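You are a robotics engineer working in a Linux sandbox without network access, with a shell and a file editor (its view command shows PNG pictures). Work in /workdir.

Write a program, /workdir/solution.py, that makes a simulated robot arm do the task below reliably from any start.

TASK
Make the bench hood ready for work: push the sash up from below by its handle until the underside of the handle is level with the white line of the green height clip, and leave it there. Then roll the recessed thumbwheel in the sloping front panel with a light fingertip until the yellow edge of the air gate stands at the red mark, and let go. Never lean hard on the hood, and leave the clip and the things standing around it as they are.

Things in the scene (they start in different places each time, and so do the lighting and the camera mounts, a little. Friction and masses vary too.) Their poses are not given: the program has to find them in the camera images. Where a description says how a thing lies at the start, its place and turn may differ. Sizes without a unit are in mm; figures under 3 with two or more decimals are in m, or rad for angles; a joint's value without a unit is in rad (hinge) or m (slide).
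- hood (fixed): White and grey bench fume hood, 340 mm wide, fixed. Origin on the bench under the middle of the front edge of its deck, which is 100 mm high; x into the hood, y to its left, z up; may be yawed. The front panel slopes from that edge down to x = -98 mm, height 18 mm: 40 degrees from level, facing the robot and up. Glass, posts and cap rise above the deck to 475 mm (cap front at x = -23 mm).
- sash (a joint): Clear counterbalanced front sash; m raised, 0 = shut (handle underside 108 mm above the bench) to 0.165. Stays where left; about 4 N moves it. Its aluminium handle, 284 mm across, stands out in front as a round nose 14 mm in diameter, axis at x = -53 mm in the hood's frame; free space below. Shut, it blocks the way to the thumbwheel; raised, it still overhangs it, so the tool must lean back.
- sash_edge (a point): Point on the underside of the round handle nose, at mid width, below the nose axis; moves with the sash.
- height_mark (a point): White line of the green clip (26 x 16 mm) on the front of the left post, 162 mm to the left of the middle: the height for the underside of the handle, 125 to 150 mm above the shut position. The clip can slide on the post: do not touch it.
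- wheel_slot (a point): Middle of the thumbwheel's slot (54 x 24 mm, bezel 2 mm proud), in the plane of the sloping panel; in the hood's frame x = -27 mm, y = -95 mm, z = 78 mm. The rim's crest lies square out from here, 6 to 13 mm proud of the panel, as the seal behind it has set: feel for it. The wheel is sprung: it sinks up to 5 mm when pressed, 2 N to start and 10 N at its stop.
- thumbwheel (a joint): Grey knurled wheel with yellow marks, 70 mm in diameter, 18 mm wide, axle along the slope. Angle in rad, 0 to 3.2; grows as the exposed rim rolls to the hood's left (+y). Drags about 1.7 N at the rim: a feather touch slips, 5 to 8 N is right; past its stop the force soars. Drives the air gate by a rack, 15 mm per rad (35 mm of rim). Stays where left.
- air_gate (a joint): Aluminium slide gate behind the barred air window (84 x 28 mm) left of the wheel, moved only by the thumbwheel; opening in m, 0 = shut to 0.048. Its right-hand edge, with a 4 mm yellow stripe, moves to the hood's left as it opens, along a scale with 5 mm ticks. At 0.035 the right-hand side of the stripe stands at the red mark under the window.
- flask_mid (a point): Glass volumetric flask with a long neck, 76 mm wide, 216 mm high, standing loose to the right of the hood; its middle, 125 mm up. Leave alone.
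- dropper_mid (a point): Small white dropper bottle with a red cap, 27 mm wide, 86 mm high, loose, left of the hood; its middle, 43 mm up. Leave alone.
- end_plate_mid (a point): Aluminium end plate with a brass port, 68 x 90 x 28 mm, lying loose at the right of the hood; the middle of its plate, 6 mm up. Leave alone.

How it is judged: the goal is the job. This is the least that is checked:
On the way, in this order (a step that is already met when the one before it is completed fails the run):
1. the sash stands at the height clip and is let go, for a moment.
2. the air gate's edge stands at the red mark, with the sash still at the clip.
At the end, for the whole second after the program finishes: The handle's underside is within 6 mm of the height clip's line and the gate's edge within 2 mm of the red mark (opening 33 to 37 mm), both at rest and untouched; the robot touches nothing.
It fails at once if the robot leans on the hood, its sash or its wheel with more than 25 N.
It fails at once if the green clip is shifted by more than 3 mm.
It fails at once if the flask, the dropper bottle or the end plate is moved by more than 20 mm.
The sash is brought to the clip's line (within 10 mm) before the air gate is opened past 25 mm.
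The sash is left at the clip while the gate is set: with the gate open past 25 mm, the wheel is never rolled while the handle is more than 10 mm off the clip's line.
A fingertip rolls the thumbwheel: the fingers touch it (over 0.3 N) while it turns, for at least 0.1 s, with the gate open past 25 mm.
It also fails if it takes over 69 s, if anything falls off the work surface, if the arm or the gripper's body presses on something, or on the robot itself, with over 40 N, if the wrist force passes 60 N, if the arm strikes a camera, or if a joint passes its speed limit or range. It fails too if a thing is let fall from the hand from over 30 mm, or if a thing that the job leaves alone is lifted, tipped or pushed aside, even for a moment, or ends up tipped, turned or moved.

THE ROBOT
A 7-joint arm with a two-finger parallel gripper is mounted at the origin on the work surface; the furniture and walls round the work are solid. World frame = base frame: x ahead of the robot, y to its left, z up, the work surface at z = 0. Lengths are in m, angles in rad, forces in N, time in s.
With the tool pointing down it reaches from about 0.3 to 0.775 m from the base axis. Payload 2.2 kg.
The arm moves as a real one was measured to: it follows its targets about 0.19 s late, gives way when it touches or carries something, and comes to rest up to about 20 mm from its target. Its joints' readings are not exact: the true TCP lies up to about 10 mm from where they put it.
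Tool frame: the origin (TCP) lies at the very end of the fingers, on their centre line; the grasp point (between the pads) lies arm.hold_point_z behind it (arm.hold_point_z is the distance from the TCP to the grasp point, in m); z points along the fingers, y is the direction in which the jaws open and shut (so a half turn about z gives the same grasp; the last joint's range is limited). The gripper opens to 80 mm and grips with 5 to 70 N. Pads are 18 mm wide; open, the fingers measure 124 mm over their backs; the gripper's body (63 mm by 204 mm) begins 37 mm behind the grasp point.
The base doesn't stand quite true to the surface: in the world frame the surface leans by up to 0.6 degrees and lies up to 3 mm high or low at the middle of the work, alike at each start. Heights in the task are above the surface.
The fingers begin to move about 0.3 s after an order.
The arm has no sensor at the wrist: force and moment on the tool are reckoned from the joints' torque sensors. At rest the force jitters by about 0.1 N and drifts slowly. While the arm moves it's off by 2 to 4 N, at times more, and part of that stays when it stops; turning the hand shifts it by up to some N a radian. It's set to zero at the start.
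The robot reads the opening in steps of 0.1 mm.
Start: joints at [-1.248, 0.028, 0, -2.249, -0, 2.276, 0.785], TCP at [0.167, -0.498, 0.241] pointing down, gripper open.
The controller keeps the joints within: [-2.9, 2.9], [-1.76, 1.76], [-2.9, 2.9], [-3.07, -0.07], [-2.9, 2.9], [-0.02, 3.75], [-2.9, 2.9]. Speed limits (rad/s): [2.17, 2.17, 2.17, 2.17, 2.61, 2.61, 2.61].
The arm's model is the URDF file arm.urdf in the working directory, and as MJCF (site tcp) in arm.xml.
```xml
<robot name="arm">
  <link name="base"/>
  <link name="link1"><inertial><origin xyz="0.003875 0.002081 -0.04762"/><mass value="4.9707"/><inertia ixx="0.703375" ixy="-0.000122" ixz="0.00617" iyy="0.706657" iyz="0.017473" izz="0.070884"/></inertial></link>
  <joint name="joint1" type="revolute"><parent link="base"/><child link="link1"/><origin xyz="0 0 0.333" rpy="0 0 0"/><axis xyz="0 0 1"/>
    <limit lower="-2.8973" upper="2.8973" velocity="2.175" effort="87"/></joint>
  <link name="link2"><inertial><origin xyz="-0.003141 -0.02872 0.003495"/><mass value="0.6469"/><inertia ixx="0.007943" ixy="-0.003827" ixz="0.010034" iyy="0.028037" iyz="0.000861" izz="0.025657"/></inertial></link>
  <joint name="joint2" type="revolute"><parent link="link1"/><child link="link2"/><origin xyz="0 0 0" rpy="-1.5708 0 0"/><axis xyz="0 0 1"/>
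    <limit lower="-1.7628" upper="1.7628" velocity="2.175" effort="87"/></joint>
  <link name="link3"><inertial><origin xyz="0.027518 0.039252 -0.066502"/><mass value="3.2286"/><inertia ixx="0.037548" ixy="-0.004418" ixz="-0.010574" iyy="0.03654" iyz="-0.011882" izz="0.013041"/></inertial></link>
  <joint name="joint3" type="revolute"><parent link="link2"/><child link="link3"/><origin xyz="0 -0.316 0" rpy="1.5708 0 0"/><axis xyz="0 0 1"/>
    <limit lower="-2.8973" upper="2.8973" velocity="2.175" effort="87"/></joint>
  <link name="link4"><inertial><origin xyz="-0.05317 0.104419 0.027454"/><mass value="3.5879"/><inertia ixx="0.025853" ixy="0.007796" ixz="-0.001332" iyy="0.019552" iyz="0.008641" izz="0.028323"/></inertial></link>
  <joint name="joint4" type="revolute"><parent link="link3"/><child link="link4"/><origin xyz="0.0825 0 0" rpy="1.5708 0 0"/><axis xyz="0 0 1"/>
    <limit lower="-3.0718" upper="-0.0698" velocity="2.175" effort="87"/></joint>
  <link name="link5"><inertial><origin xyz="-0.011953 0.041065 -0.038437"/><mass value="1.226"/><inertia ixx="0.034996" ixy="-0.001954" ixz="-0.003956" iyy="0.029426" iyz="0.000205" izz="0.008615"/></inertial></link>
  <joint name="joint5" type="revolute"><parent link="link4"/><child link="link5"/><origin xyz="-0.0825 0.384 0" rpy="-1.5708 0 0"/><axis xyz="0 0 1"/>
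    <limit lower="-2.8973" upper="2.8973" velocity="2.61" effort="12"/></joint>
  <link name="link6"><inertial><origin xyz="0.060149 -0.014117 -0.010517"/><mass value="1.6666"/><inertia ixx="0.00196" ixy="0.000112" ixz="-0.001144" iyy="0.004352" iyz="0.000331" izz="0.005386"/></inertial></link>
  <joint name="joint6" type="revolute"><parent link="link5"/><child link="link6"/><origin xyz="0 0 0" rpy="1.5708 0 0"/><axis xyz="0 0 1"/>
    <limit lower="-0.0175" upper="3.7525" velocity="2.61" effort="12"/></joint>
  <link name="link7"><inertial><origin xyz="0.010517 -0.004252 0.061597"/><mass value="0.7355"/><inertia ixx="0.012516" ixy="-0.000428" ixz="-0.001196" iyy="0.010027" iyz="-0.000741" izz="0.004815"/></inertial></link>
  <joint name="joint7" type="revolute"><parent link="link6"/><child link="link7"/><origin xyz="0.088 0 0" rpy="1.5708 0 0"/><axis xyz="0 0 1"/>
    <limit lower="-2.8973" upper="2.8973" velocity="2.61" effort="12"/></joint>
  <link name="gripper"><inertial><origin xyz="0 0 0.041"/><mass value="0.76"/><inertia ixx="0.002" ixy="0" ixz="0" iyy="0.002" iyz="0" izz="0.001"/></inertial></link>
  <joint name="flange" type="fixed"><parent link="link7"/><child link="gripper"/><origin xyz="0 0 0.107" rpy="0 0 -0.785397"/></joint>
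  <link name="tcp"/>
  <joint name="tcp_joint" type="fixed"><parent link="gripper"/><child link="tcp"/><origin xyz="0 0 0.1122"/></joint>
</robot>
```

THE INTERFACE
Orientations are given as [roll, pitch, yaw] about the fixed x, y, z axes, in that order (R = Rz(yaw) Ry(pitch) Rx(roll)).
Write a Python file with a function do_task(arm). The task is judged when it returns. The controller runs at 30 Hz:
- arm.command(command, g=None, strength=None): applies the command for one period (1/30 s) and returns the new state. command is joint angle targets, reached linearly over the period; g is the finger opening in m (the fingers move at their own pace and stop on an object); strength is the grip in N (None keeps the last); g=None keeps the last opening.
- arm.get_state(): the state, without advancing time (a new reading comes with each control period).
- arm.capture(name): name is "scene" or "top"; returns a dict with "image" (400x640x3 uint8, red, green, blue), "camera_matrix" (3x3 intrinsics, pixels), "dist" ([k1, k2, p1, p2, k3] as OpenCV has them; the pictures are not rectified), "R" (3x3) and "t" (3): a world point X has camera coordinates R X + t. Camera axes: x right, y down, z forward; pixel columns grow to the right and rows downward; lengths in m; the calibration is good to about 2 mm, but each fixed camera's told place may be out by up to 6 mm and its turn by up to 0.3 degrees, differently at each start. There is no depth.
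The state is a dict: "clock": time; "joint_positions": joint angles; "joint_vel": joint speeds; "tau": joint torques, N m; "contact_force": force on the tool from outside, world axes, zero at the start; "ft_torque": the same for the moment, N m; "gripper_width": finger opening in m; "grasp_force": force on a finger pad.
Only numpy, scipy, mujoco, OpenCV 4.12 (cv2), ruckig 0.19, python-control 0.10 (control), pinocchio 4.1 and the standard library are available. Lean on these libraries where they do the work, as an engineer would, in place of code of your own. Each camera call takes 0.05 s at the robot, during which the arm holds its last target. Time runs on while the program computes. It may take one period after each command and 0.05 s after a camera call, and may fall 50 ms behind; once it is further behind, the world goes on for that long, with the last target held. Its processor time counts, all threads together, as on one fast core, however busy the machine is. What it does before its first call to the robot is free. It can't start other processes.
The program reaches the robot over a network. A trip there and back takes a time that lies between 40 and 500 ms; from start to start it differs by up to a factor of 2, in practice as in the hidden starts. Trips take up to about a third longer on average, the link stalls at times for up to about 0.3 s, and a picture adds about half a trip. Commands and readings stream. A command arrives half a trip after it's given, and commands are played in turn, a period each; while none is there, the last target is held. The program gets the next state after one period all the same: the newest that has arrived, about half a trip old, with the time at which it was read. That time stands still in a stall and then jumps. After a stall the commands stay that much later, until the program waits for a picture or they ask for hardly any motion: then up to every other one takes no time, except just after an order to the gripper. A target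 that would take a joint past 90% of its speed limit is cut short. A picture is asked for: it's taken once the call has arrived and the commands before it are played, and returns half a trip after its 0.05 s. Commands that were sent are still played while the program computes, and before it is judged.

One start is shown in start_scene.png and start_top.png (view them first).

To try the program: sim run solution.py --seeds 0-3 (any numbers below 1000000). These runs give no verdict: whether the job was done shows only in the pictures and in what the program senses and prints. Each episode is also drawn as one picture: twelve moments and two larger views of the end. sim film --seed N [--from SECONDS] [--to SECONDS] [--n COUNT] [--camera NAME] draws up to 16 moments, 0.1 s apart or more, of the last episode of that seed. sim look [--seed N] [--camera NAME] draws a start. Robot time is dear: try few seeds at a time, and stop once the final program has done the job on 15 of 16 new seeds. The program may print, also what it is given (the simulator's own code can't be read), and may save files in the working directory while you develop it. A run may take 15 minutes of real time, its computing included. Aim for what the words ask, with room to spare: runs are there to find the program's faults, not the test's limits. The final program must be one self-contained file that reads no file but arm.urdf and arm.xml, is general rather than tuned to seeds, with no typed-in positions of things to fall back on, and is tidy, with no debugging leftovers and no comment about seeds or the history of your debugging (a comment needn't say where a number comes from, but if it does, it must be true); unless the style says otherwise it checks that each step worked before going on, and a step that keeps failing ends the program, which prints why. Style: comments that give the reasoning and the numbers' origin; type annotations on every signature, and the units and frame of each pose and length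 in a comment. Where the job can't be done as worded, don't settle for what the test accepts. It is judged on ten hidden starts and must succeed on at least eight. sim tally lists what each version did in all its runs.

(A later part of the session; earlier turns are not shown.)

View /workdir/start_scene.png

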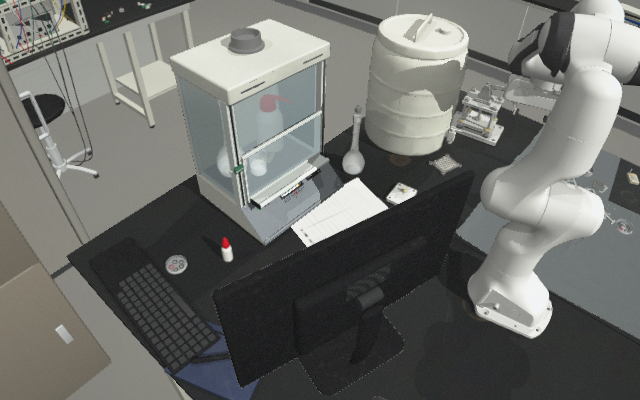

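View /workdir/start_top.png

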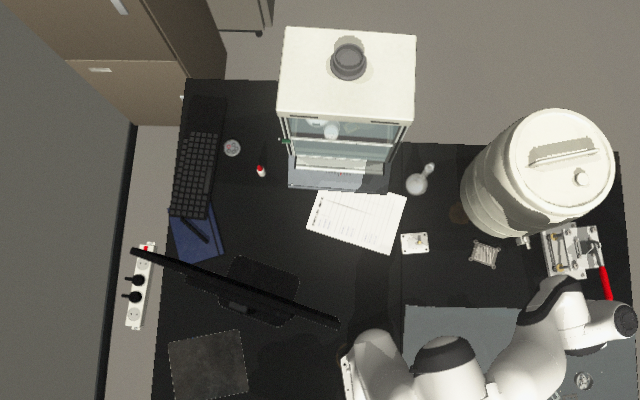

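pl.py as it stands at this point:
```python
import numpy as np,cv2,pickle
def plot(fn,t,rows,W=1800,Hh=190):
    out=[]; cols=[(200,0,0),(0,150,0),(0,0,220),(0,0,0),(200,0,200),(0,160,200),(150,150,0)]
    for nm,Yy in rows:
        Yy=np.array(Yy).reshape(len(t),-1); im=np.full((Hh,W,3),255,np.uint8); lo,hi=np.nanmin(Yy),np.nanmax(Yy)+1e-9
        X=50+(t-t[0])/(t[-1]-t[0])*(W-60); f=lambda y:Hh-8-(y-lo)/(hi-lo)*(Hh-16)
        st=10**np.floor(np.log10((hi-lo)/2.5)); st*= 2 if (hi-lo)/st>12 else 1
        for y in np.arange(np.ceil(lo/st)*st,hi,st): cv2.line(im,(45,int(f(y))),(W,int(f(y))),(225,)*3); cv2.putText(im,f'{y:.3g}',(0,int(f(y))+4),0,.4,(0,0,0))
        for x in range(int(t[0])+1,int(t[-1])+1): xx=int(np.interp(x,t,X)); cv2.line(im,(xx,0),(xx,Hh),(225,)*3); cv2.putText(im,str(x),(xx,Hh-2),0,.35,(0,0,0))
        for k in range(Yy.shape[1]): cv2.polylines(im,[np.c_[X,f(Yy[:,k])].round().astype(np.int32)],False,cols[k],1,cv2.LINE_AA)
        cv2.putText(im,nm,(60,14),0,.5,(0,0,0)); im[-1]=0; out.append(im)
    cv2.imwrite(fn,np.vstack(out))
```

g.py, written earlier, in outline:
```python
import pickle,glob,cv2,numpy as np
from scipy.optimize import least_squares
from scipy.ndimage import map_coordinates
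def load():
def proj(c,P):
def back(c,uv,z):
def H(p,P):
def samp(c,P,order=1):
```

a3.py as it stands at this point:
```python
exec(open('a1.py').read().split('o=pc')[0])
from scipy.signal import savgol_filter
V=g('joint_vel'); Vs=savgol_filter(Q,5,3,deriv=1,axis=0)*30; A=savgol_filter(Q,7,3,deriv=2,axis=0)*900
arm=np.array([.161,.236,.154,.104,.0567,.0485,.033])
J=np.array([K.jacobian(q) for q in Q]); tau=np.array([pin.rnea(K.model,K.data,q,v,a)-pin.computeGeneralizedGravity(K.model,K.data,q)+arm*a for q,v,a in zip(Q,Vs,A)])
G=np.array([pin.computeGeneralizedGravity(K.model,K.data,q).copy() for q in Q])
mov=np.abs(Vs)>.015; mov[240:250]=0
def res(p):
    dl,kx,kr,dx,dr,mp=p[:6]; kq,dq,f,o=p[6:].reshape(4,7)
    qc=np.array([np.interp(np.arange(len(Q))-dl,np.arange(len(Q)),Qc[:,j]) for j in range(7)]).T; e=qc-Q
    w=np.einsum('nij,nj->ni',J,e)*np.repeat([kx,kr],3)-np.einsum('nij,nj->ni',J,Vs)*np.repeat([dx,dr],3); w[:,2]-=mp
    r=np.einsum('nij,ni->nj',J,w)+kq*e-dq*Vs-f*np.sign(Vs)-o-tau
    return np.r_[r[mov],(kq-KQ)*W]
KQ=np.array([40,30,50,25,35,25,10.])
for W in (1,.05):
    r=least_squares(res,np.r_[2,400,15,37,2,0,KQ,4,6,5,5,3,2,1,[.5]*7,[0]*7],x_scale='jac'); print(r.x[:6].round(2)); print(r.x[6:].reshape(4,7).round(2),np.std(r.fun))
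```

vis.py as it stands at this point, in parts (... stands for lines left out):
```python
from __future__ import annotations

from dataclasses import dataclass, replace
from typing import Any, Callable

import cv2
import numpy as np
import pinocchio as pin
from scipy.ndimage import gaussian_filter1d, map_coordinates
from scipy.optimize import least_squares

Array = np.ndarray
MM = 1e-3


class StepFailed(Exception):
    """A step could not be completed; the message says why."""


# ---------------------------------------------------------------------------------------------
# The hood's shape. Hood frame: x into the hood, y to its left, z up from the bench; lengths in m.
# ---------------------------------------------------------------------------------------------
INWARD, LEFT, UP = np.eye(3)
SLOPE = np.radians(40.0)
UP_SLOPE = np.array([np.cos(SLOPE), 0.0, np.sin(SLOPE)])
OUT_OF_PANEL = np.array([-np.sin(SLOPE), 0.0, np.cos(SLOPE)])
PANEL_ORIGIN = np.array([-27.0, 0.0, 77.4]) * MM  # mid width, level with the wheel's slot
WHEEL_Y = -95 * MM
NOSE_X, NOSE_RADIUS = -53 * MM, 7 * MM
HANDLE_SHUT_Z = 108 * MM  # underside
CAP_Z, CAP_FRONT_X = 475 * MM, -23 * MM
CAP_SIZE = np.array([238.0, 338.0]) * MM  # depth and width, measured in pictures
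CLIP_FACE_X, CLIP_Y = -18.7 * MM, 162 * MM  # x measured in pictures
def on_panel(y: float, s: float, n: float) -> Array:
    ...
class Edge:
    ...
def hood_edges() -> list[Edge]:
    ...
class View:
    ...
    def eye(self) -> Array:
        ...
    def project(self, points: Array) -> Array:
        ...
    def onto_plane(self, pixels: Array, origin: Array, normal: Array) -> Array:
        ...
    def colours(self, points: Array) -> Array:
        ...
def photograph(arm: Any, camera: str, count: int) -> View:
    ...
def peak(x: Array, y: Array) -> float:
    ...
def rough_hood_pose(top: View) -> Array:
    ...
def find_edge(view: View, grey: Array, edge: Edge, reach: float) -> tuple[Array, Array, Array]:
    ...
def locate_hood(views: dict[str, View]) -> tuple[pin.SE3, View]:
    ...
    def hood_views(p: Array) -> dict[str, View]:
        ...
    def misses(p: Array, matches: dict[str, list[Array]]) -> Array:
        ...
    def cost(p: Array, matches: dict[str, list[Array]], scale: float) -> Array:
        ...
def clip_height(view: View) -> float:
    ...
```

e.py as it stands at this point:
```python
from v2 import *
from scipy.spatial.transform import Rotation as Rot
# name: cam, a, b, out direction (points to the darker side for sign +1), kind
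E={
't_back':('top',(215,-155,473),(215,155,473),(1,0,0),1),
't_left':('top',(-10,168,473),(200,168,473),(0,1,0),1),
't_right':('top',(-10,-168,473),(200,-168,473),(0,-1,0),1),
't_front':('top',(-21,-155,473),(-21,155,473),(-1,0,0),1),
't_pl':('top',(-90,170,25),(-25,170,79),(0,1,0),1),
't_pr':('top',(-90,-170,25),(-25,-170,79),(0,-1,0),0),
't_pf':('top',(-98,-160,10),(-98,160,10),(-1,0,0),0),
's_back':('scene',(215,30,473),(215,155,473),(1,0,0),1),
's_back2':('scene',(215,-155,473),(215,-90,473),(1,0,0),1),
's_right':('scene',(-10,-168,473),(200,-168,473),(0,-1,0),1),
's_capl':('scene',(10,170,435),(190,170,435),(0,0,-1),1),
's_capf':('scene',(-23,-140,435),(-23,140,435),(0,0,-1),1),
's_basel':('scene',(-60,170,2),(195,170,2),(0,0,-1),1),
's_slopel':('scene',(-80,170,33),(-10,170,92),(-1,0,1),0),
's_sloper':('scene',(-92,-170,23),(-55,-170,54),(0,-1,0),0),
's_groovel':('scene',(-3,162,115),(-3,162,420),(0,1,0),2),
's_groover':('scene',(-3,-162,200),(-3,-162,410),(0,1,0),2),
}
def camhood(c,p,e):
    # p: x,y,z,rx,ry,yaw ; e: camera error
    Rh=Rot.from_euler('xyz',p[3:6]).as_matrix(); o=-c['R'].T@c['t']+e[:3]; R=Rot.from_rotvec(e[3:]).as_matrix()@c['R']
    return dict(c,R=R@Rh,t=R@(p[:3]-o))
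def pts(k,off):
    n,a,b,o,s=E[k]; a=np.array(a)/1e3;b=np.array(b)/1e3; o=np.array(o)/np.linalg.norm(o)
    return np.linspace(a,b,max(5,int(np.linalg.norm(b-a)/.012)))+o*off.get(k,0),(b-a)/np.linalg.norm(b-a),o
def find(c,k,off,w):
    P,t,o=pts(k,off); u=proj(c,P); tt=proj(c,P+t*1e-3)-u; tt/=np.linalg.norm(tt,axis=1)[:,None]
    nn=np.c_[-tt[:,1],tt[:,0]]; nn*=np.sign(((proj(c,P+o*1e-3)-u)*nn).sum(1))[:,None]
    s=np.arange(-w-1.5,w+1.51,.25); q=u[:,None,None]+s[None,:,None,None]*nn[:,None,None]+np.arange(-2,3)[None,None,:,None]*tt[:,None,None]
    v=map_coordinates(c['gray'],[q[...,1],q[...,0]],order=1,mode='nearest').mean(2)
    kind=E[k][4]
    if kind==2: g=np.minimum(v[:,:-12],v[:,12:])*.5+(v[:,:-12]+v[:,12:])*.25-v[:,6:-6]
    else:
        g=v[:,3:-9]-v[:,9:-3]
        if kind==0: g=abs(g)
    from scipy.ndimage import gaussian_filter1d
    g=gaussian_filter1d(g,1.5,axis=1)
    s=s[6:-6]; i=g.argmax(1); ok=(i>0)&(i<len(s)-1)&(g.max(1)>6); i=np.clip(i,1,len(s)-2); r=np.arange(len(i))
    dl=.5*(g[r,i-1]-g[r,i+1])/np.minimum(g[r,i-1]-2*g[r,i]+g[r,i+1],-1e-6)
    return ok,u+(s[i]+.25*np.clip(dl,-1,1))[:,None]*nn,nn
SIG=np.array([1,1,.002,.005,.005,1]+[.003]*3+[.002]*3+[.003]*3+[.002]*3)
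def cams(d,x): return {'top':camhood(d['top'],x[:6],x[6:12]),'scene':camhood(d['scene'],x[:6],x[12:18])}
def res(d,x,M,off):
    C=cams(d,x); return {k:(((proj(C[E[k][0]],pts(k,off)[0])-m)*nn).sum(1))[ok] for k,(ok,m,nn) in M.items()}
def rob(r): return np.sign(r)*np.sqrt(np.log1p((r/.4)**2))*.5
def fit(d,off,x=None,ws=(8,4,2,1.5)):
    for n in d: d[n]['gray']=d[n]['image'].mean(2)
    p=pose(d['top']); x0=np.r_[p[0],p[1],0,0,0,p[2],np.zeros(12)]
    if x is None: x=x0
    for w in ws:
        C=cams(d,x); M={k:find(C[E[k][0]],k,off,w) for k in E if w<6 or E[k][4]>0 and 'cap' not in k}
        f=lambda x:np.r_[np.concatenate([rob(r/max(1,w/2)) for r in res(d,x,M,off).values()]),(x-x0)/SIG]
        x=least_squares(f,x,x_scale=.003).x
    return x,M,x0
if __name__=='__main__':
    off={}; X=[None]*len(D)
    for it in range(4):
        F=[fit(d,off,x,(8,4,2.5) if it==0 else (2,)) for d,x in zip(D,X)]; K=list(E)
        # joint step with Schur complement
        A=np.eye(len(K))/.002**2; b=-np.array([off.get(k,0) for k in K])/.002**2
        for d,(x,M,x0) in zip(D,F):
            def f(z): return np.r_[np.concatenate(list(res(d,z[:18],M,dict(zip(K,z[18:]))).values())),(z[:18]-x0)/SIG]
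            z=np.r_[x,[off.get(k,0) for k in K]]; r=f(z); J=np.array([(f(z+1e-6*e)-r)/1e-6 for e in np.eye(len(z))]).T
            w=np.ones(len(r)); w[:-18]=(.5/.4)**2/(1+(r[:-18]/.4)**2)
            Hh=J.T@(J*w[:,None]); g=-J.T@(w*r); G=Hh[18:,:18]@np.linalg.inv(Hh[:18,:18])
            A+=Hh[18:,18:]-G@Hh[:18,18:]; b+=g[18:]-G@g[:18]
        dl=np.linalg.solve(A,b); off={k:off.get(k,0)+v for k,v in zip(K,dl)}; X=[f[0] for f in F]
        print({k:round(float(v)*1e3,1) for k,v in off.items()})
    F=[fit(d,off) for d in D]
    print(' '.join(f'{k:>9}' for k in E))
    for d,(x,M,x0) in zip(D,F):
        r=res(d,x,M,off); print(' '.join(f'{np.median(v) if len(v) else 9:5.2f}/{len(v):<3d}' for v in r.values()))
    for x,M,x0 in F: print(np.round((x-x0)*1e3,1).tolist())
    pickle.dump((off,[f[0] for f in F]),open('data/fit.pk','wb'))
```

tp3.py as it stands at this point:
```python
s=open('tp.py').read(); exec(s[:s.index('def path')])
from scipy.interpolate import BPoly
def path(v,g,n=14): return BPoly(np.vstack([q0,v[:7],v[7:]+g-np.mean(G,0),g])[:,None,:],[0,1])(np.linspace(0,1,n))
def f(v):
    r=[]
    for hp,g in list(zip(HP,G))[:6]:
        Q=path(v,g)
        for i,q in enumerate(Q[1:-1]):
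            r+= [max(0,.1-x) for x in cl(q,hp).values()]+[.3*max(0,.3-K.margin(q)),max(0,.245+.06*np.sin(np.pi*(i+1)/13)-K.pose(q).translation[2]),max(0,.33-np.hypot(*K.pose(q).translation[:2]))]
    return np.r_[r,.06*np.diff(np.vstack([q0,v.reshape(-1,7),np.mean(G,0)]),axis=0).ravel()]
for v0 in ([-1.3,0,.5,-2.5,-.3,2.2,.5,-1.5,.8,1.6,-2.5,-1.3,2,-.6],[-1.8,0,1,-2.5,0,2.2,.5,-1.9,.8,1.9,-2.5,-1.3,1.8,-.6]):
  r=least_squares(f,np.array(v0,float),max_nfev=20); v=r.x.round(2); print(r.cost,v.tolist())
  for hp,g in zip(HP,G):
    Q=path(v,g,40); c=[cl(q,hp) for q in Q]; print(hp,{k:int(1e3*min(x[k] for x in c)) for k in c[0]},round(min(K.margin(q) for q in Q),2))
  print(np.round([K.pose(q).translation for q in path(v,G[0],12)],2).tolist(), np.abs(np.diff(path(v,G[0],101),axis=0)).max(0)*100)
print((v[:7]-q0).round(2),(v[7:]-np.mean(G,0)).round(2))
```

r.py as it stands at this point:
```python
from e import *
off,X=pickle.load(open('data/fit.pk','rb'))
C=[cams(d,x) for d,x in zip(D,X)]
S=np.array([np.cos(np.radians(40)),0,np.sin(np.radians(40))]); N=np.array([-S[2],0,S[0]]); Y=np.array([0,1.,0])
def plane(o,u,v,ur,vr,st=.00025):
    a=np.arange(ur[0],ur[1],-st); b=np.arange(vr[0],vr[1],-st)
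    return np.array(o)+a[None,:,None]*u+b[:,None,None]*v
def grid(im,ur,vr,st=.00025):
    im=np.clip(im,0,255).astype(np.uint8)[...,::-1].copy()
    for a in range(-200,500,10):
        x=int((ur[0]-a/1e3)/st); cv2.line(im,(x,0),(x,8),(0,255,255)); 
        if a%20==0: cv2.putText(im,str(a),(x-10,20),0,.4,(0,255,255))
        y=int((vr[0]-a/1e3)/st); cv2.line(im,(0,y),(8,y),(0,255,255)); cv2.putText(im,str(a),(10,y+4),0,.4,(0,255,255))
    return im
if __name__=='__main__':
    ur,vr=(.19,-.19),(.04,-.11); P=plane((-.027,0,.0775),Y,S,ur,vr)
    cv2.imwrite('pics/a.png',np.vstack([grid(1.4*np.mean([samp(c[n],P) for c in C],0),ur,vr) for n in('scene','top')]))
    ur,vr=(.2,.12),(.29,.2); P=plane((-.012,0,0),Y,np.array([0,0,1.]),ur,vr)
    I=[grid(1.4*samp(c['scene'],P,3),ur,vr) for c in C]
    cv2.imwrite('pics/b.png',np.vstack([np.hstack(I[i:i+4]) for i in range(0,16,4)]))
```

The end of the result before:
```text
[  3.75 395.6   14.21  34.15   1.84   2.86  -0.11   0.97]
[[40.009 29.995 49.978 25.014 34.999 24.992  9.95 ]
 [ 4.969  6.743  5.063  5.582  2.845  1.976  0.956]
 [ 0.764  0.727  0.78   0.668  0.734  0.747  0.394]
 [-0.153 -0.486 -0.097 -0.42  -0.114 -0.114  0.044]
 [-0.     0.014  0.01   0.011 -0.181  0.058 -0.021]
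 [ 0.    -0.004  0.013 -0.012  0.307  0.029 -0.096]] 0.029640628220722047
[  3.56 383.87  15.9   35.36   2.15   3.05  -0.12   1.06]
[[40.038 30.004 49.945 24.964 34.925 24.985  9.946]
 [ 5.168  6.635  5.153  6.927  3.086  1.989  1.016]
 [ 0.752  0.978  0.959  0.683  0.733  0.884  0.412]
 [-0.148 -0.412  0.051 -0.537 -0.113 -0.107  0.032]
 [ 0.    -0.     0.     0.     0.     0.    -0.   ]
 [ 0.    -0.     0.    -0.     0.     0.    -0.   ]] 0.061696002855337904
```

```bash
cd /workdir; cat > idn.py <<'E'
exec(open('vis.py').read()+open('kin.py').read())
from pl import *
import sys
from scipy.signal import savgol_filter
np.set_printoptions(suppress=True,precision=3,linewidth=160)
K=Kinematics(); arm=np.array([.161,.236,.154,.104,.0567,.0485,.033]); KQ=np.array([40,30,50,25,35,25,10.])
def prep(fn,end=None):
    L,P=pickle.load(open(fn,'rb')); L=L[:end]
    Qc=np.array([l[0] for l in L]); Q=np.array([l[1]['joint_positions'] for l in L]); ck=np.array([l[1]['clock'] for l in L])
    Vs=savgol_filter(Q,5,3,deriv=1,axis=0)*30; A=savgol_filter(Q,7,3,deriv=2,axis=0)*900
    J=np.array([K.jacobian(q) for q in Q]); Rr=np.array([K.pose(q).rotation for q in Q]); J[:,:3]+=np.cross(J[:,3:],Rr[:,:,2:]*-.1122,axis=1)
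    G=np.array([pin.computeGeneralizedGravity(K.model,K.data,q).copy() for q in Q]); tau=np.array([pin.rnea(K.model,K.data,q,v,a)+arm*a for q,v,a in zip(Q,Vs,A)])-G
    mov=np.abs(Vs)>.02
    for i in np.where(abs(np.diff(ck)-1/30)>.012)[0]: mov[max(0,i-4):i+10]=0
    return Qc,Q,Vs,J,Rr,G,tau,mov
DS=[prep(*a) for a in eval(sys.argv[1])]
def res(p):
    m,cx,cy,cz,fl=p[:5]; dq,f,o=p[5:26].reshape(3,7); out=[]
    for (Qc,Q,Vs,J,Rr,G,tau,mov),dl in zip(DS,p[26:]):
        e=np.array([np.interp(np.arange(len(Q))-dl,np.arange(len(Q)),Qc[:,j]) for j in range(7)]).T-Q
        w=np.einsum('nij,nj->ni',J,e)*np.repeat([400,15],3)-np.einsum('nij,nj->ni',J,Vs)*np.repeat([37,2],3); w[:,2]-=m; w[:,3:]+=np.cross(Rr@[cx,cy,cz],[0,0,-1])
        r=np.einsum('nij,ni->nj',J,w)+KQ*e-dq*Vs-(f+fl*abs(G))*np.sign(Vs)-o-tau; out.append(r[mov])
    return np.concatenate(out)
r=least_squares(res,np.r_[3,0,0,0,0,4,6,5,5,3,2,1,[.5]*7,[0]*7,[3.6]*len(DS)],x_scale='jac'); print(r.x[:5],r.x[26:]); print(r.x[5:26].reshape(3,7),np.std(r.fun))
E
python idn.py "[('data/r_x1_17750.pkl',)]"
```

```text
[ 3.316 -0.148 -0.103  0.109  0.013] [3.586]
[[ 5.128  6.837  5.391  5.869  3.3    2.016  0.989]
 [ 0.764  0.755  0.728  0.662  0.718  0.835  0.443]
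 [-0.15  -0.272 -0.068 -0.604  0.082  0.02   0.065]] 0.03133663339506209
```

```bash
cd /workdir; cat > h.py <<'E'
from vis import *
import g,pickle
from r import plane,grid
VS=[]
for d in g.load():
    V={n:View(c['image'],c['camera_matrix'],c['dist'],c['R'],c['t']) for n,c in d.items()}
    VS.append(locate_hood(V)[1])
pickle.dump(VS,open('data/vs.pk','wb'))
ur,vr=(.02,-.08),(.16,.08)
I=[grid(1.3*v.colours(plane((0,.144,0),INWARD,UP,ur,vr)),ur,vr) for v in VS]
cv2.imwrite('pics/b.png',np.vstack([np.hstack(I[i:i+4]) for i in range(0,16,4)]))
E
python h.py
```

View /workdir/pics/b.png

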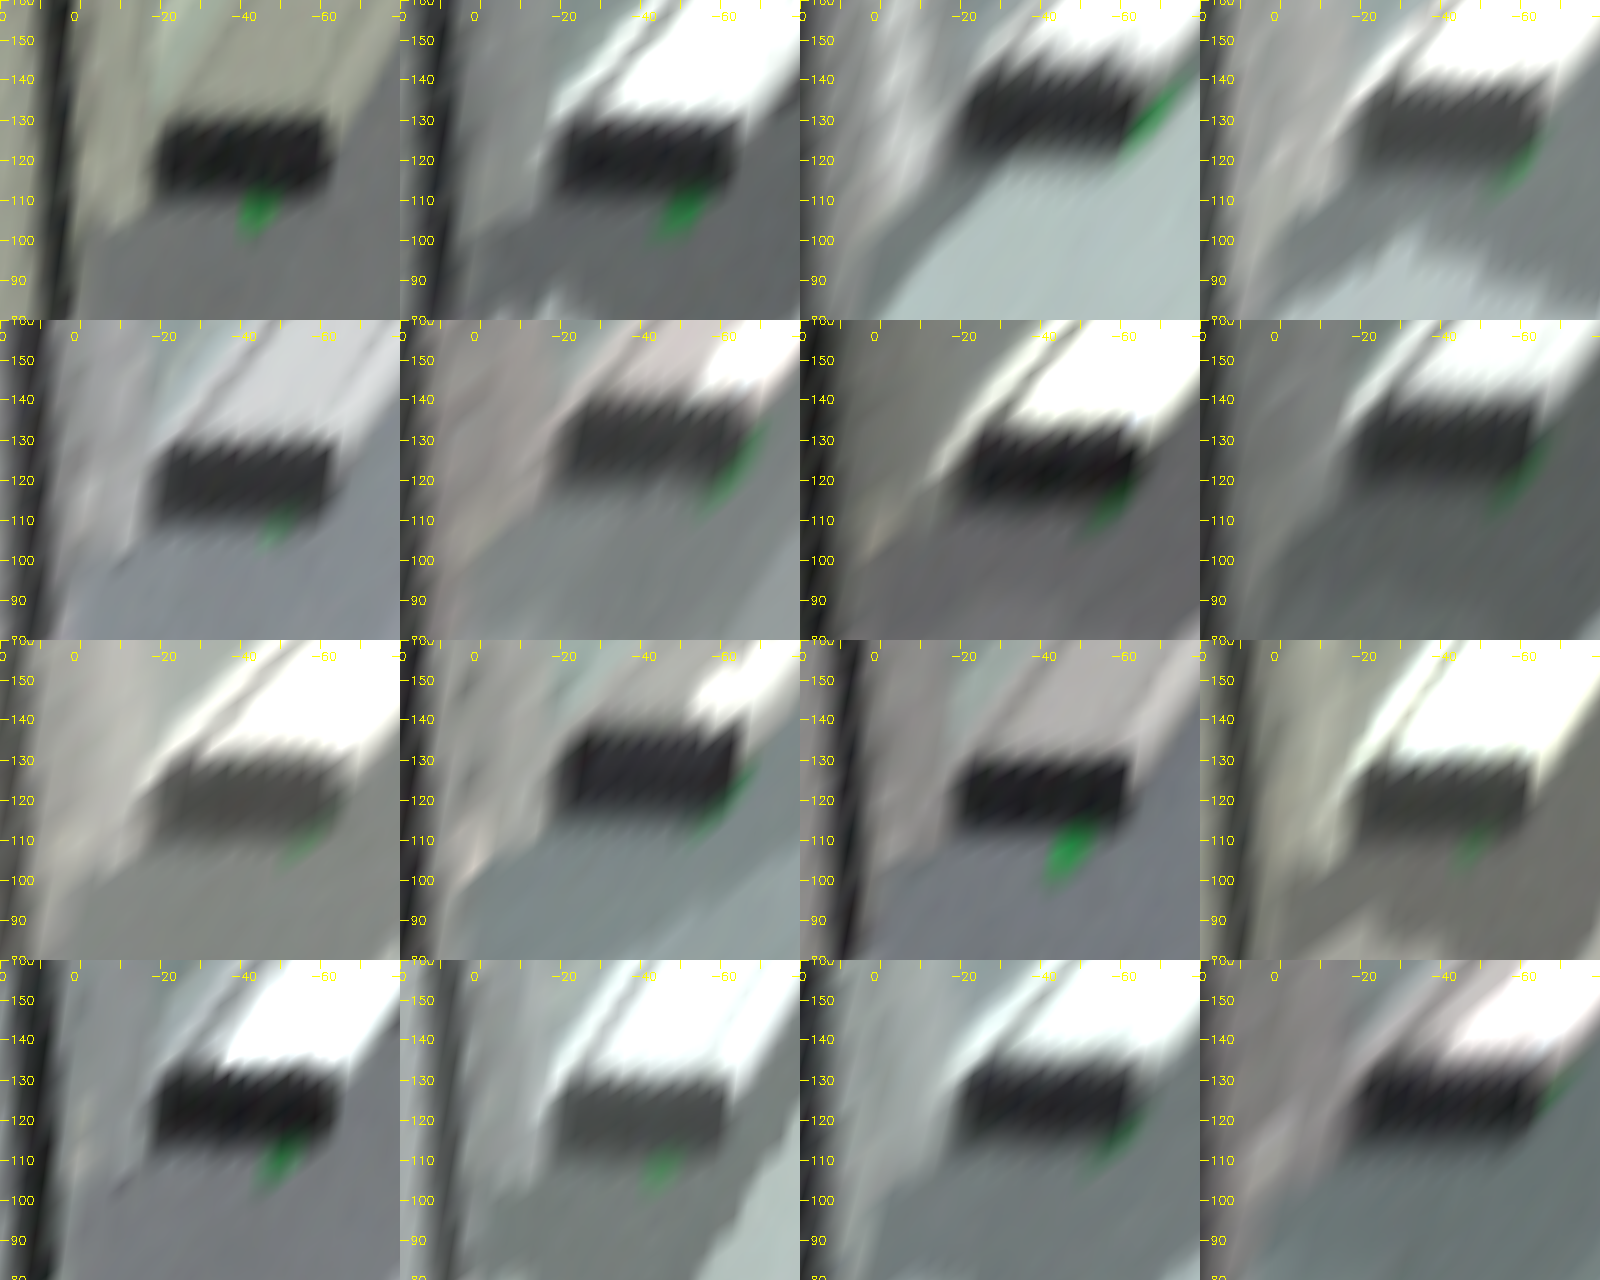

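```bash
cd /workdir; cat > h2.py <<'E'
from vis import *
import pickle
VS=pickle.load(open('data/vs.pk','rb')); R=[]
for v in VS:
    z=np.arange(90,170,.25)*MM
    pr=v.colours(.144*LEFT+z[:,None,None]*UP+np.linspace(-.055,-.035,15)[:,None]*INWARD).mean((1,2)); d=gaussian_filter1d(pr,6,order=1)
    o=v.eye-[-.045,.144,.12]; top=peak(z,d); bot=peak(z[z<top],-d[z<top])
    o2=v.eye-[-.053,.08,.115]; n=np.array([-o2[2],0,o2[0]]); n/=np.linalg.norm(n)
    zz=np.arange(95,135,.25)*MM
    pr=v.colours(NOSE_X*INWARD+.007*n+zz[:,None,None]*UP+np.linspace(.055,.09,25)[:,None]*LEFT).mean((1,2)); ns=peak(zz,gaussian_filter1d(pr,4,order=1))-.007
    R.append((o[2]/o[1],top*1e3,bot*1e3,ns*1e3,o2[2]/o2[0]))
R=np.array(R); print(R[np.argsort(R[:,0])].round(2))
for k in(1,2): c=np.polyfit(R[:,0],R[:,k],1); print(c,np.std(R[:,k]-np.polyval(c,R[:,0])))
E
python h2.py
```

```text
[[  1.47 130.2  112.2  113.84  -1.45]
 [  1.51 130.89 110.83 114.91  -1.27]
 [  1.55 130.47 110.06 105.48  -1.74]
 [  1.67 130.54 109.95 113.52  -1.65]
 [  1.74 129.59 108.84 111.24  -1.37]
 [  1.76 133.31 113.05 117.86  -1.44]
 [  1.77 130.61 110.15 113.71  -1.51]
 [  1.84 131.77 109.99 113.54  -1.11]
 [  1.93 133.62 114.37 117.01  -1.21]
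 [  2.02 135.15 115.18 116.4   -1.21]
 [  2.18 138.2  115.13 117.21  -1.28]
 [  2.22 139.62 117.3  120.42  -1.31]
 [  2.26 140.6  119.74 121.97  -1.35]
 [  2.29 139.9  120.19 121.68  -1.3 ]
 [  2.51 134.88 115.38 118.23  -1.23]
 [  2.64 144.12 121.33 122.15  -1.33]]
[ 11.22558987 112.58365356] 2.105695150713113
[ 9.5678318  95.22233322] 2.083161200239251
```

```bash
cd /workdir; cat > servo.py <<'E'


# ---------------------------------------------------------------------------------------------
# Motion
# ---------------------------------------------------------------------------------------------
PERIOD = 1 / 30  # s
NO_FORCE = np.zeros(3)


def smooth_ramp(duration: float) -> Array:
    """Minimum-jerk progress from 0 to 1, one value for each control period of `duration` (s)."""
    t = np.linspace(0, 1, max(2, round(duration / PERIOD)) + 1)[1:]
    return t**3 * (10 - 15 * t + 6 * t**2)


class Servo:
    """Makes the soft arm follow joint references closely.

    The arm acts as springs and dampers on its joints and at its flange, working against dry friction
    that leaves the TCP up to 8 mm short. So the torque that is wanted is worked out here and turned
    into an offset of the target. The figures were fitted to a log of the arm moving freely.
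    """

    JOINT_SPRING = np.array([40.0, 30.0, 50.0, 25.0, 35.0, 25.0, 10.0])  # N m / rad
    JOINT_DAMPER = np.array([5.1, 6.8, 5.4, 5.9, 3.3, 2.0, 1.0])  # N m s / rad
    FLANGE_SPRING = np.repeat([400.0, 15.0], 3)  # N / m and N m / rad
    FLANGE_DAMPER = np.repeat([37.0, 2.0], 3)  # N s / m and N m s / rad
    FRICTION = np.array([0.76, 0.76, 0.73, 0.66, 0.72, 0.83, 0.44])  # N m, on an unloaded joint
    FRICTION_PER_LOAD = 0.013  # N m per N m of gravity torque
    TORQUE_BIAS = np.array([-0.15, -0.27, -0.07, -0.60, 0.08, 0.02, 0.07])  # N m
    EXTRA_WEIGHT = 3.3  # N on the flange that the arm's own controller leaves out
    EXTRA_MOMENT = np.array([-0.148, -0.103, 0.109])  # N m: that weight times its place, tool frame
    FLANGE_TO_TCP = 0.1122  # m, from the arm's model

    def __init__(self, arm: Any, kinematics: Kinematics, round_trip: float) -> None:
        self.arm, self.kinematics = arm, kinematics
        self.state = arm.get_state()
        self.target = np.array(self.state["joint_positions"])
        # A reading answers the reference of one round trip (s) and about 2.4 periods earlier.
        lag = round(round_trip / PERIOD + 2.4)
        self.references = deque([self.target] * lag, maxlen=lag)
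        self.gain = min(1.0, 4 / lag)  # feedback is eased off on a slow link
        self.trim = np.zeros(7)  # N m, integral action

    @property
    def reference(self) -> Array:
        return self.references[-1]

    def send(self) -> None:
        """Play the target for one period. Through a stall of the link, repeat it until the backlog is gone."""
        backlog = 0
        while True:
            clock = self.state["clock"]
            self.state = self.arm.command(self.target, g=FINGER_GAP, strength=40.0)
            if self.state["clock"] > TIME_LIMIT:
                raise StepFailed("out of time")
            backlog += 1 if self.state["clock"] <= clock else -1
            if backlog <= 0:
                return

    def step(self, q: Array, push: Array = NO_FORCE, feedback: bool = True) -> None:
        """Follow the joint reference q (rad) for one period, pressing with `push` (N, world) at the TCP."""
        model, data = self.kinematics.model, self.kinematics.data
        speed = (q - self.reference) / PERIOD
        error = self.gain * (self.references[0] - self.state["joint_positions"]) * feedback
        self.references.append(q)

        tool, at_tcp = self.kinematics.pose(q).rotation, self.kinematics.jacobian(q)
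        J = at_tcp.copy()
        J[:3] += pin.skew(self.FLANGE_TO_TCP * tool[:, 2]) @ J[3:]
        spring = np.diag(self.JOINT_SPRING) + J.T * self.FLANGE_SPRING @ J
        damper = np.diag(self.JOINT_DAMPER) + J.T * self.FLANGE_DAMPER @ J
        weight = np.r_[self.EXTRA_WEIGHT * UP, np.cross(tool @ self.EXTRA_MOMENT, UP)]
        friction = self.FRICTION + self.FRICTION_PER_LOAD * np.abs(pin.computeGeneralizedGravity(model, data, q))

        self.trim = np.clip(self.trim + KI * PERIOD * np.diag(spring) * error, -self.FRICTION, self.FRICTION)
        # Only part of the friction is cancelled, so that a joint cannot run on by itself.
        torque = (damper @ speed + FF * friction * np.tanh((speed + LAM * error) / V0) + self.trim
                  + self.TORQUE_BIAS + J.T @ weight + at_tcp[:3].T @ push)
        self.target = np.clip(q + KP * error + np.linalg.solve(spring, torque),
                              model.lowerPositionLimit, model.upperPositionLimit)
        self.send()


class Hand:
    """Moves the TCP in the hood frame (m), watching the force on it."""

    def __init__(self, servo: Servo, hood: pin.SE3) -> None:
        self.servo, self.hood = servo, hood
        self.goal, self.lean = np.zeros(3), SLOPE  # where the TCP is told to be, and the tool's lean (rad)
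        self.push = NO_FORCE  # N, hood frame: what the TCP is expected to press with
        # What the joints' readings and the cameras get wrong between them, as found by touch (m).
        self.offset = np.zeros(3)
        self.readings: deque[Array] = deque([NO_FORCE], maxlen=6)
        self.zero = NO_FORCE

    @property
    def position(self) -> Array:
        """The TCP (m, hood frame) by the joints' readings."""
        world = self.servo.kinematics.pose(self.servo.state["joint_positions"]).translation
        return self.hood.actInv(world) - self.offset

    def force(self, periods: int = 2) -> Array:
        """Force on the tool (N, hood frame) since the last tare, averaged over the last periods."""
        return np.mean(list(self.readings)[-periods:], axis=0) - self.zero

    def tare(self) -> None:
        self.zero = np.mean(self.readings, axis=0)

    def joints_for(self, position: Array, lean: float, start: Array) -> Array:
        """Joint angles (rad) for a TCP position (m, hood frame) and lean (rad)."""
        return self.servo.kinematics.solve(self.hood * tool_pose(position + self.offset, lean), start)

    def step(self, position: Array) -> None:
        """Head for a position (m, hood frame) for one period."""
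        self.goal = position
        self.servo.step(self.joints_for(position, self.lean, self.servo.reference), self.hood.rotation @ self.push)
        self.readings.append(self.hood.rotation.T @ self.servo.state["contact_force"])
        if np.linalg.norm(self.force()) > FORCE_LIMIT:
            raise Overload(f"the hand met {np.linalg.norm(self.force()):.0f} N")

    def hold(self, duration: float) -> None:
        for _ in range(round(duration / PERIOD)):
            self.step(self.goal)

    def move(self, position: Array, duration: float, lean: float | None = None, push: Array = NO_FORCE) -> None:
        """Go straight to a position (m, hood frame) in `duration` (s), blending to a lean (rad) and push (N)."""
        start, start_lean, start_push = self.goal, self.lean, self.push
        for part in smooth_ramp(duration):
            self.lean = start_lean if lean is None else start_lean + part * (lean - start_lean)
            self.push = start_push + part * (push - start_push)
            self.step(start + part * (position - start))

    def correct(self, error: Array) -> None:
        """Take in that the TCP really stands `error` (m, hood frame) short of where it was thought to."""
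        self.offset = self.offset + error
        self.goal = self.goal - error

    def touch(self, direction: Array, reach: float, speed: float, force: float, what: str) -> None:
        """Creep along a unit direction (hood frame) at `speed` (m/s) until it meets `force` (N)."""
        start = self.goal
        for tick, distance in enumerate(np.arange(0, reach, speed * PERIOD)):
            self.step(start + distance * direction)
            if tick <= 10:  # the reading shifts as the joints get going, so it is zeroed under way
                self.tare()
            elif -self.force() @ direction > force:
                self.goal = self.goal + (self.position - self.goal) @ direction * direction
                self.push = force * direction
                return
        raise StepFailed(f"{what} was not felt where the cameras put it")


def swing_in(hand: Hand, position: Array) -> None:
    """From the start to a position (m, hood frame) in front of the sash's glass."""
    # A cubic Bezier curve in joint space. Its inner points (rad) were optimised against a rough model
    # of the room: the hand is drawn in to 0.3 m from the base and kept above the flask as the wrist turns over.
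    inner = [[-2.78, -0.46, 1.37, -2.31, -1.00, 0.53, -0.15], [-2.90, 1.04, 2.90, -2.92, -1.38, 0.62, -0.98]]
    end = hand.joints_for(position, hand.lean, Kinematics.POSTURE)
    curve = BPoly(np.array([hand.servo.reference, *inner, end])[:, None], [0, 1])
    for part in smooth_ramp(4.2):
        hand.servo.step(curve(part), feedback=False)
    hand.goal = position
E
python - <<'E'
s=open('vis.py').read()
s=s.replace("from dataclasses","from collections import deque\nfrom dataclasses").replace("from scipy.ndimage","from scipy.interpolate import BPoly\nfrom scipy.ndimage").replace(", Callable","")
s=s.replace('''says why."""
''','''says why."""


class Overload(StepFailed):
    """The hand met more force than any step needs."""
''')
open('vis.py','w').write(s)
E
cat > par.py <<'E'

KP,KI,FF,LAM,V0=0.6,2.0,0.8,4.0,0.01
FINGER_GAP=0.008; TIME_LIMIT=66; FORCE_LIMIT=17
E
cat > fake.py <<'E'
import mujoco,numpy as np,pinocchio as pin
class Fake:
    def __init__(s,hood,fr=1,delay=2,seed=0,proud=.009,stall=0):
        x=open('arm.xml').read(); r=s.r=np.random.default_rng(seed); p=hood.translation; yaw=pin.rpy.matrixToRpy(hood.rotation)[2]
        x=x.replace('<site name="tcp"',''.join(f'<geom type="box" size=".00875 .0075 .027" pos="0 {g*.0115} .0852" contype="1" conaffinity="0" mass="0"/>' for g in(1,-1))+'<site name="tcp"')
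        x=x.replace('</worldbody>',f'''<body pos="{p[0]} {p[1]} 0" euler="0 0 {yaw}"><body pos="-.027 0 .0774" euler="0 -.698 0"><geom type="box" size=".09 .17 .005" pos="-.02 0 -.005" contype="0"/>
        <body pos="0 -.095 {proud-.035}" gravcomp="1"><joint name="sink" type="slide" axis="0 0 -1" range="0 .005" stiffness="1600" springref="-.00125" damping="10" armature=".2"/><joint name="w" axis="-1 0 0" frictionloss=".06" armature=".0005" damping=".002"/><geom type="cylinder" size=".035 .009" euler="0 1.5708 0" contype="0" mass=".05"/></body></body>
        <body pos="-.053 0 .115" gravcomp="1"><joint name="sash" type="slide" axis="0 0 1" range="0 .165" frictionloss="4" damping="5"/><geom type="capsule" size=".007 .14" euler="1.5708 0 0" contype="0" mass=".6"/></body></body></worldbody><option timestep="0.0013888889" integrator="implicitfast" noslip_iterations="4" cone="elliptic"/>''').replace('<worldbody>','<default><geom friction=".7" solref=".006 1"/></default><worldbody>')
        s.m=mujoco.MjModel.from_xml_string(x); s.d=mujoco.MjData(s.m); s.d.qpos[:7]=s.q=np.array([-1.248,.028,0,-2.249,0,2.276,.785]); mujoco.mj_forward(s.m,s.d)
        s.f=np.array([0.76,0.76,0.73,0.66,0.72,0.83,0.44])*fr*r.uniform(.9,1.1,7); s.o=np.array([-0.15,-0.27,-0.07,-0.60,0.08,0.02,0.07])+r.normal(0,.12,7)
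        s.Q=[s.q]*delay; s.L=[]; s.T=[]; s.st=s.read(); s.old=s.st
    def read(s):
        F=np.zeros(3); f=np.zeros(6)
        for i,c in enumerate(s.d.contact):
            mujoco.mj_contactForce(s.m,s.d,i,f); F+=c.frame.reshape(3,3).T@f[:3]*(1 if c.geom2<2 or s.m.geom_contype[c.geom2] else -1)
        s.F=F; return dict(clock=s.d.time,joint_positions=s.d.qpos[:7].copy(),contact_force=F+s.r.normal(0,.15,3))
    def get_state(s): return s.st
    def command(s,q,g=None,strength=None):
        s.Q.append(np.array(q)); q1=s.Q.pop(0); m,d=s.m,s.d; b=m.body('gripper').id; Jp=np.zeros((3,m.nv)); Jr=Jp.copy()
        for k in range(24):
            e=s.q+(q1-s.q)*(k+1)/24-d.qpos[:7]; v=d.qvel[:7]; mujoco.mj_jacBody(m,d,Jp,Jr,b); J=np.vstack([Jp,Jr])[:,:7]
            w=J@e*np.repeat([400,15],3)-J@v*np.repeat([37,2],3); w[2]-=3.3; w[3:]+=np.cross(d.xmat[b].reshape(3,3)@[-.148,-.103,.109],[0,0,-1])
            d.qfrc_applied[:7]=J.T@w+e*[40,30,50,25,35,25,10]-v*[5.1,6.8,5.4,5.9,3.3,2,1]+d.qfrc_bias[:7]-s.o
            m.dof_frictionloss[:7]=s.f+.013*abs(d.qfrc_bias[:7]); mujoco.mj_step(m,d)
        s.q=q1; s.st,s.old=s.old,s.read(); s.T.append(np.r_[s.F,d.qpos[7:]]); return s.st
E
cat > tf.py <<'E'
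exec(''.join(open(f).read() for f in('vis.py','kin.py','par.py','servo.py')))
from fake import Fake
from pl import plot
import sys
B=np.c_[LEFT,UP_SLOPE,OUT_OF_PANEL]
def run(fr=1,delay=2,seed=0,fn=None,hp=(.6,.17,0)):
    T=pin.SE3(pin.rpy.rpyToMatrix(0,0,hp[2]),np.array([hp[0],hp[1],0])); A=Fake(T,fr,delay,seed); K=Kinematics(); S=Servo(A,K,.045); h=Hand(S,T); L=[]
    A.d.joint('sash').qpos=.14
    swing_in(h,np.array([-.1,-.095,.16])); n0=len(A.T); st=h.step
    def step(p): st(p); L.append(np.r_[(h.goal-PANEL_ORIGIN)@B*1e3,(h.position-PANEL_ORIGIN)@B*1e3,pin.log3((T*tool_pose(p,h.lean)).rotation.T@K.pose(S.state['joint_positions']).rotation)*1e3])
    h.step=step
    h.move(on_panel(-.105,0,.02),1.5); h.hold(.3); h.touch(-OUT_OF_PANEL,.02,.008,6,'w'); h.hold(.4); n=(h.position-PANEL_ORIGIN)@OUT_OF_PANEL; n=.0065; I=[]
    for dy in(.026,.026,.012,.004):
        h.move(on_panel(-.108,0,n+.009),.5);h.hold(.3); h.move(on_panel(-.108,0,n),.6,push=-6*OUT_OF_PANEL); h.hold(.15); w=A.d.joint('w').qpos[0]; a=len(L)
        h.move(on_panel(-.108+dy,0,n),.6+dy/.03,push=-6*OUT_OF_PANEL+1.7*LEFT); h.hold(.25); I+=range(a,len(L)); h.move(h.goal+.009*OUT_OF_PANEL,.4); h.hold(.1)
        if fn: print(dy,(A.d.joint('w').qpos[0]-w)*.035)
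    L=np.array(L); Tt=np.array(A.T[n0:]); t=np.arange(len(L))/30; e=L[4:,3:6]-L[:-4,:3]; I=np.array(I)
    if fn: plot(fn,t[40:],[(k,L[40:,[i,i+3]]) for i,k in enumerate('ysn')]+[('rot',L[40:,6:]),('F',Tt[40:,:3]@T.rotation@B)],Hh=230)
    return np.r_[np.sqrt((e[45:]**2).mean(0)),abs(e[I-4]).max(0),abs(L[I,6:]).max()]
np.set_printoptions(precision=2,suppress=True)
if __name__=='__main__':
    print(run(fn='pics/a.png'))
    for KP,KI,FF,LAM,V0 in [(0.6,2,.8,4,.01),(0.6,2,.8,2,.01),(1,2,.8,2,.01),(.6,4,.8,2,.01),(.3,2,.8,4,.01),(.6,1,.8,4,.01),(.6,2,.95,2,.01),(.6,2,.8,2,.004),(.6,2,.65,4,.01)]:
        print((KP,KI,FF,LAM,V0),[run(*a).round(1).tolist() for a in((1,2,1),(.8,3,2),(1.25,2,3))])
E
time python tf.py
```

View /workdir/pics/a.png

```text
0.026 0.02683639541618106
0.026 0.027070289928838254
0.012 0.014321113157108399
0.004 0.005938194895191011
[1.94 0.92 1.16 3.86 1.87 1.07 7.92]
(0.6, 2, 0.8, 4, 0.01) [[2.0, 0.9, 1.1, 2.7, 1.4, 1.0, 6.1], [2.4, 1.0, 1.9, 5.1, 1.5, 2.2, 9.6], [2.0, 0.6, 1.1, 3.2, 1.2, 1.3, 7.8]]
(0.6, 2, 0.8, 2, 0.01) [[2.0, 0.9, 1.1, 3.7, 1.5, 1.5, 5.8], [2.5, 1.1, 1.9, 5.3, 1.8, 2.3, 10.7], [2.1, 0.7, 1.1, 3.7, 1.0, 1.4, 9.3]]
Traceback (most recent call last):
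  File "/workdir/tf.py", line 24, in <module>
    print((KP,KI,FF,LAM,V0),[run(*a).round(1).tolist() for a in((1,2,1),(.8,3,2),(1.25,2,3))])
                             ~~~^^^^
  File "/workdir/tf.py", line 14, in run
    h.move(on_panel(-.108,0,n+.009),.5);h.hold(.3); h.move(on_panel(-.108,0,n),.6,push=-6*OUT_OF_PANEL); h.hold(.15); w=A.d.joint('w').qpos[0]; a=len(L)
                                                                                                         ~~~~~~^^^^^
  File "<string>", line 417, in hold
  File "/workdir/tf.py", line 10, in step
    def step(p): st(p); L.append(np.r_[(h.goal-PANEL_ORIGIN)@B*1e3,(h.position-PANEL_ORIGIN)@B*1e3,pin.log3((T*tool_pose(p,h.lean)).rotation.T@K.pose(S.state['joint_positions']).rotation)*1e3])
                 ~~^^^
  File "<string>", line 413, in step
Overload: the hand met 21 N

real	0m13.344s
user	0m13.607s
sys	0m0.134s
```

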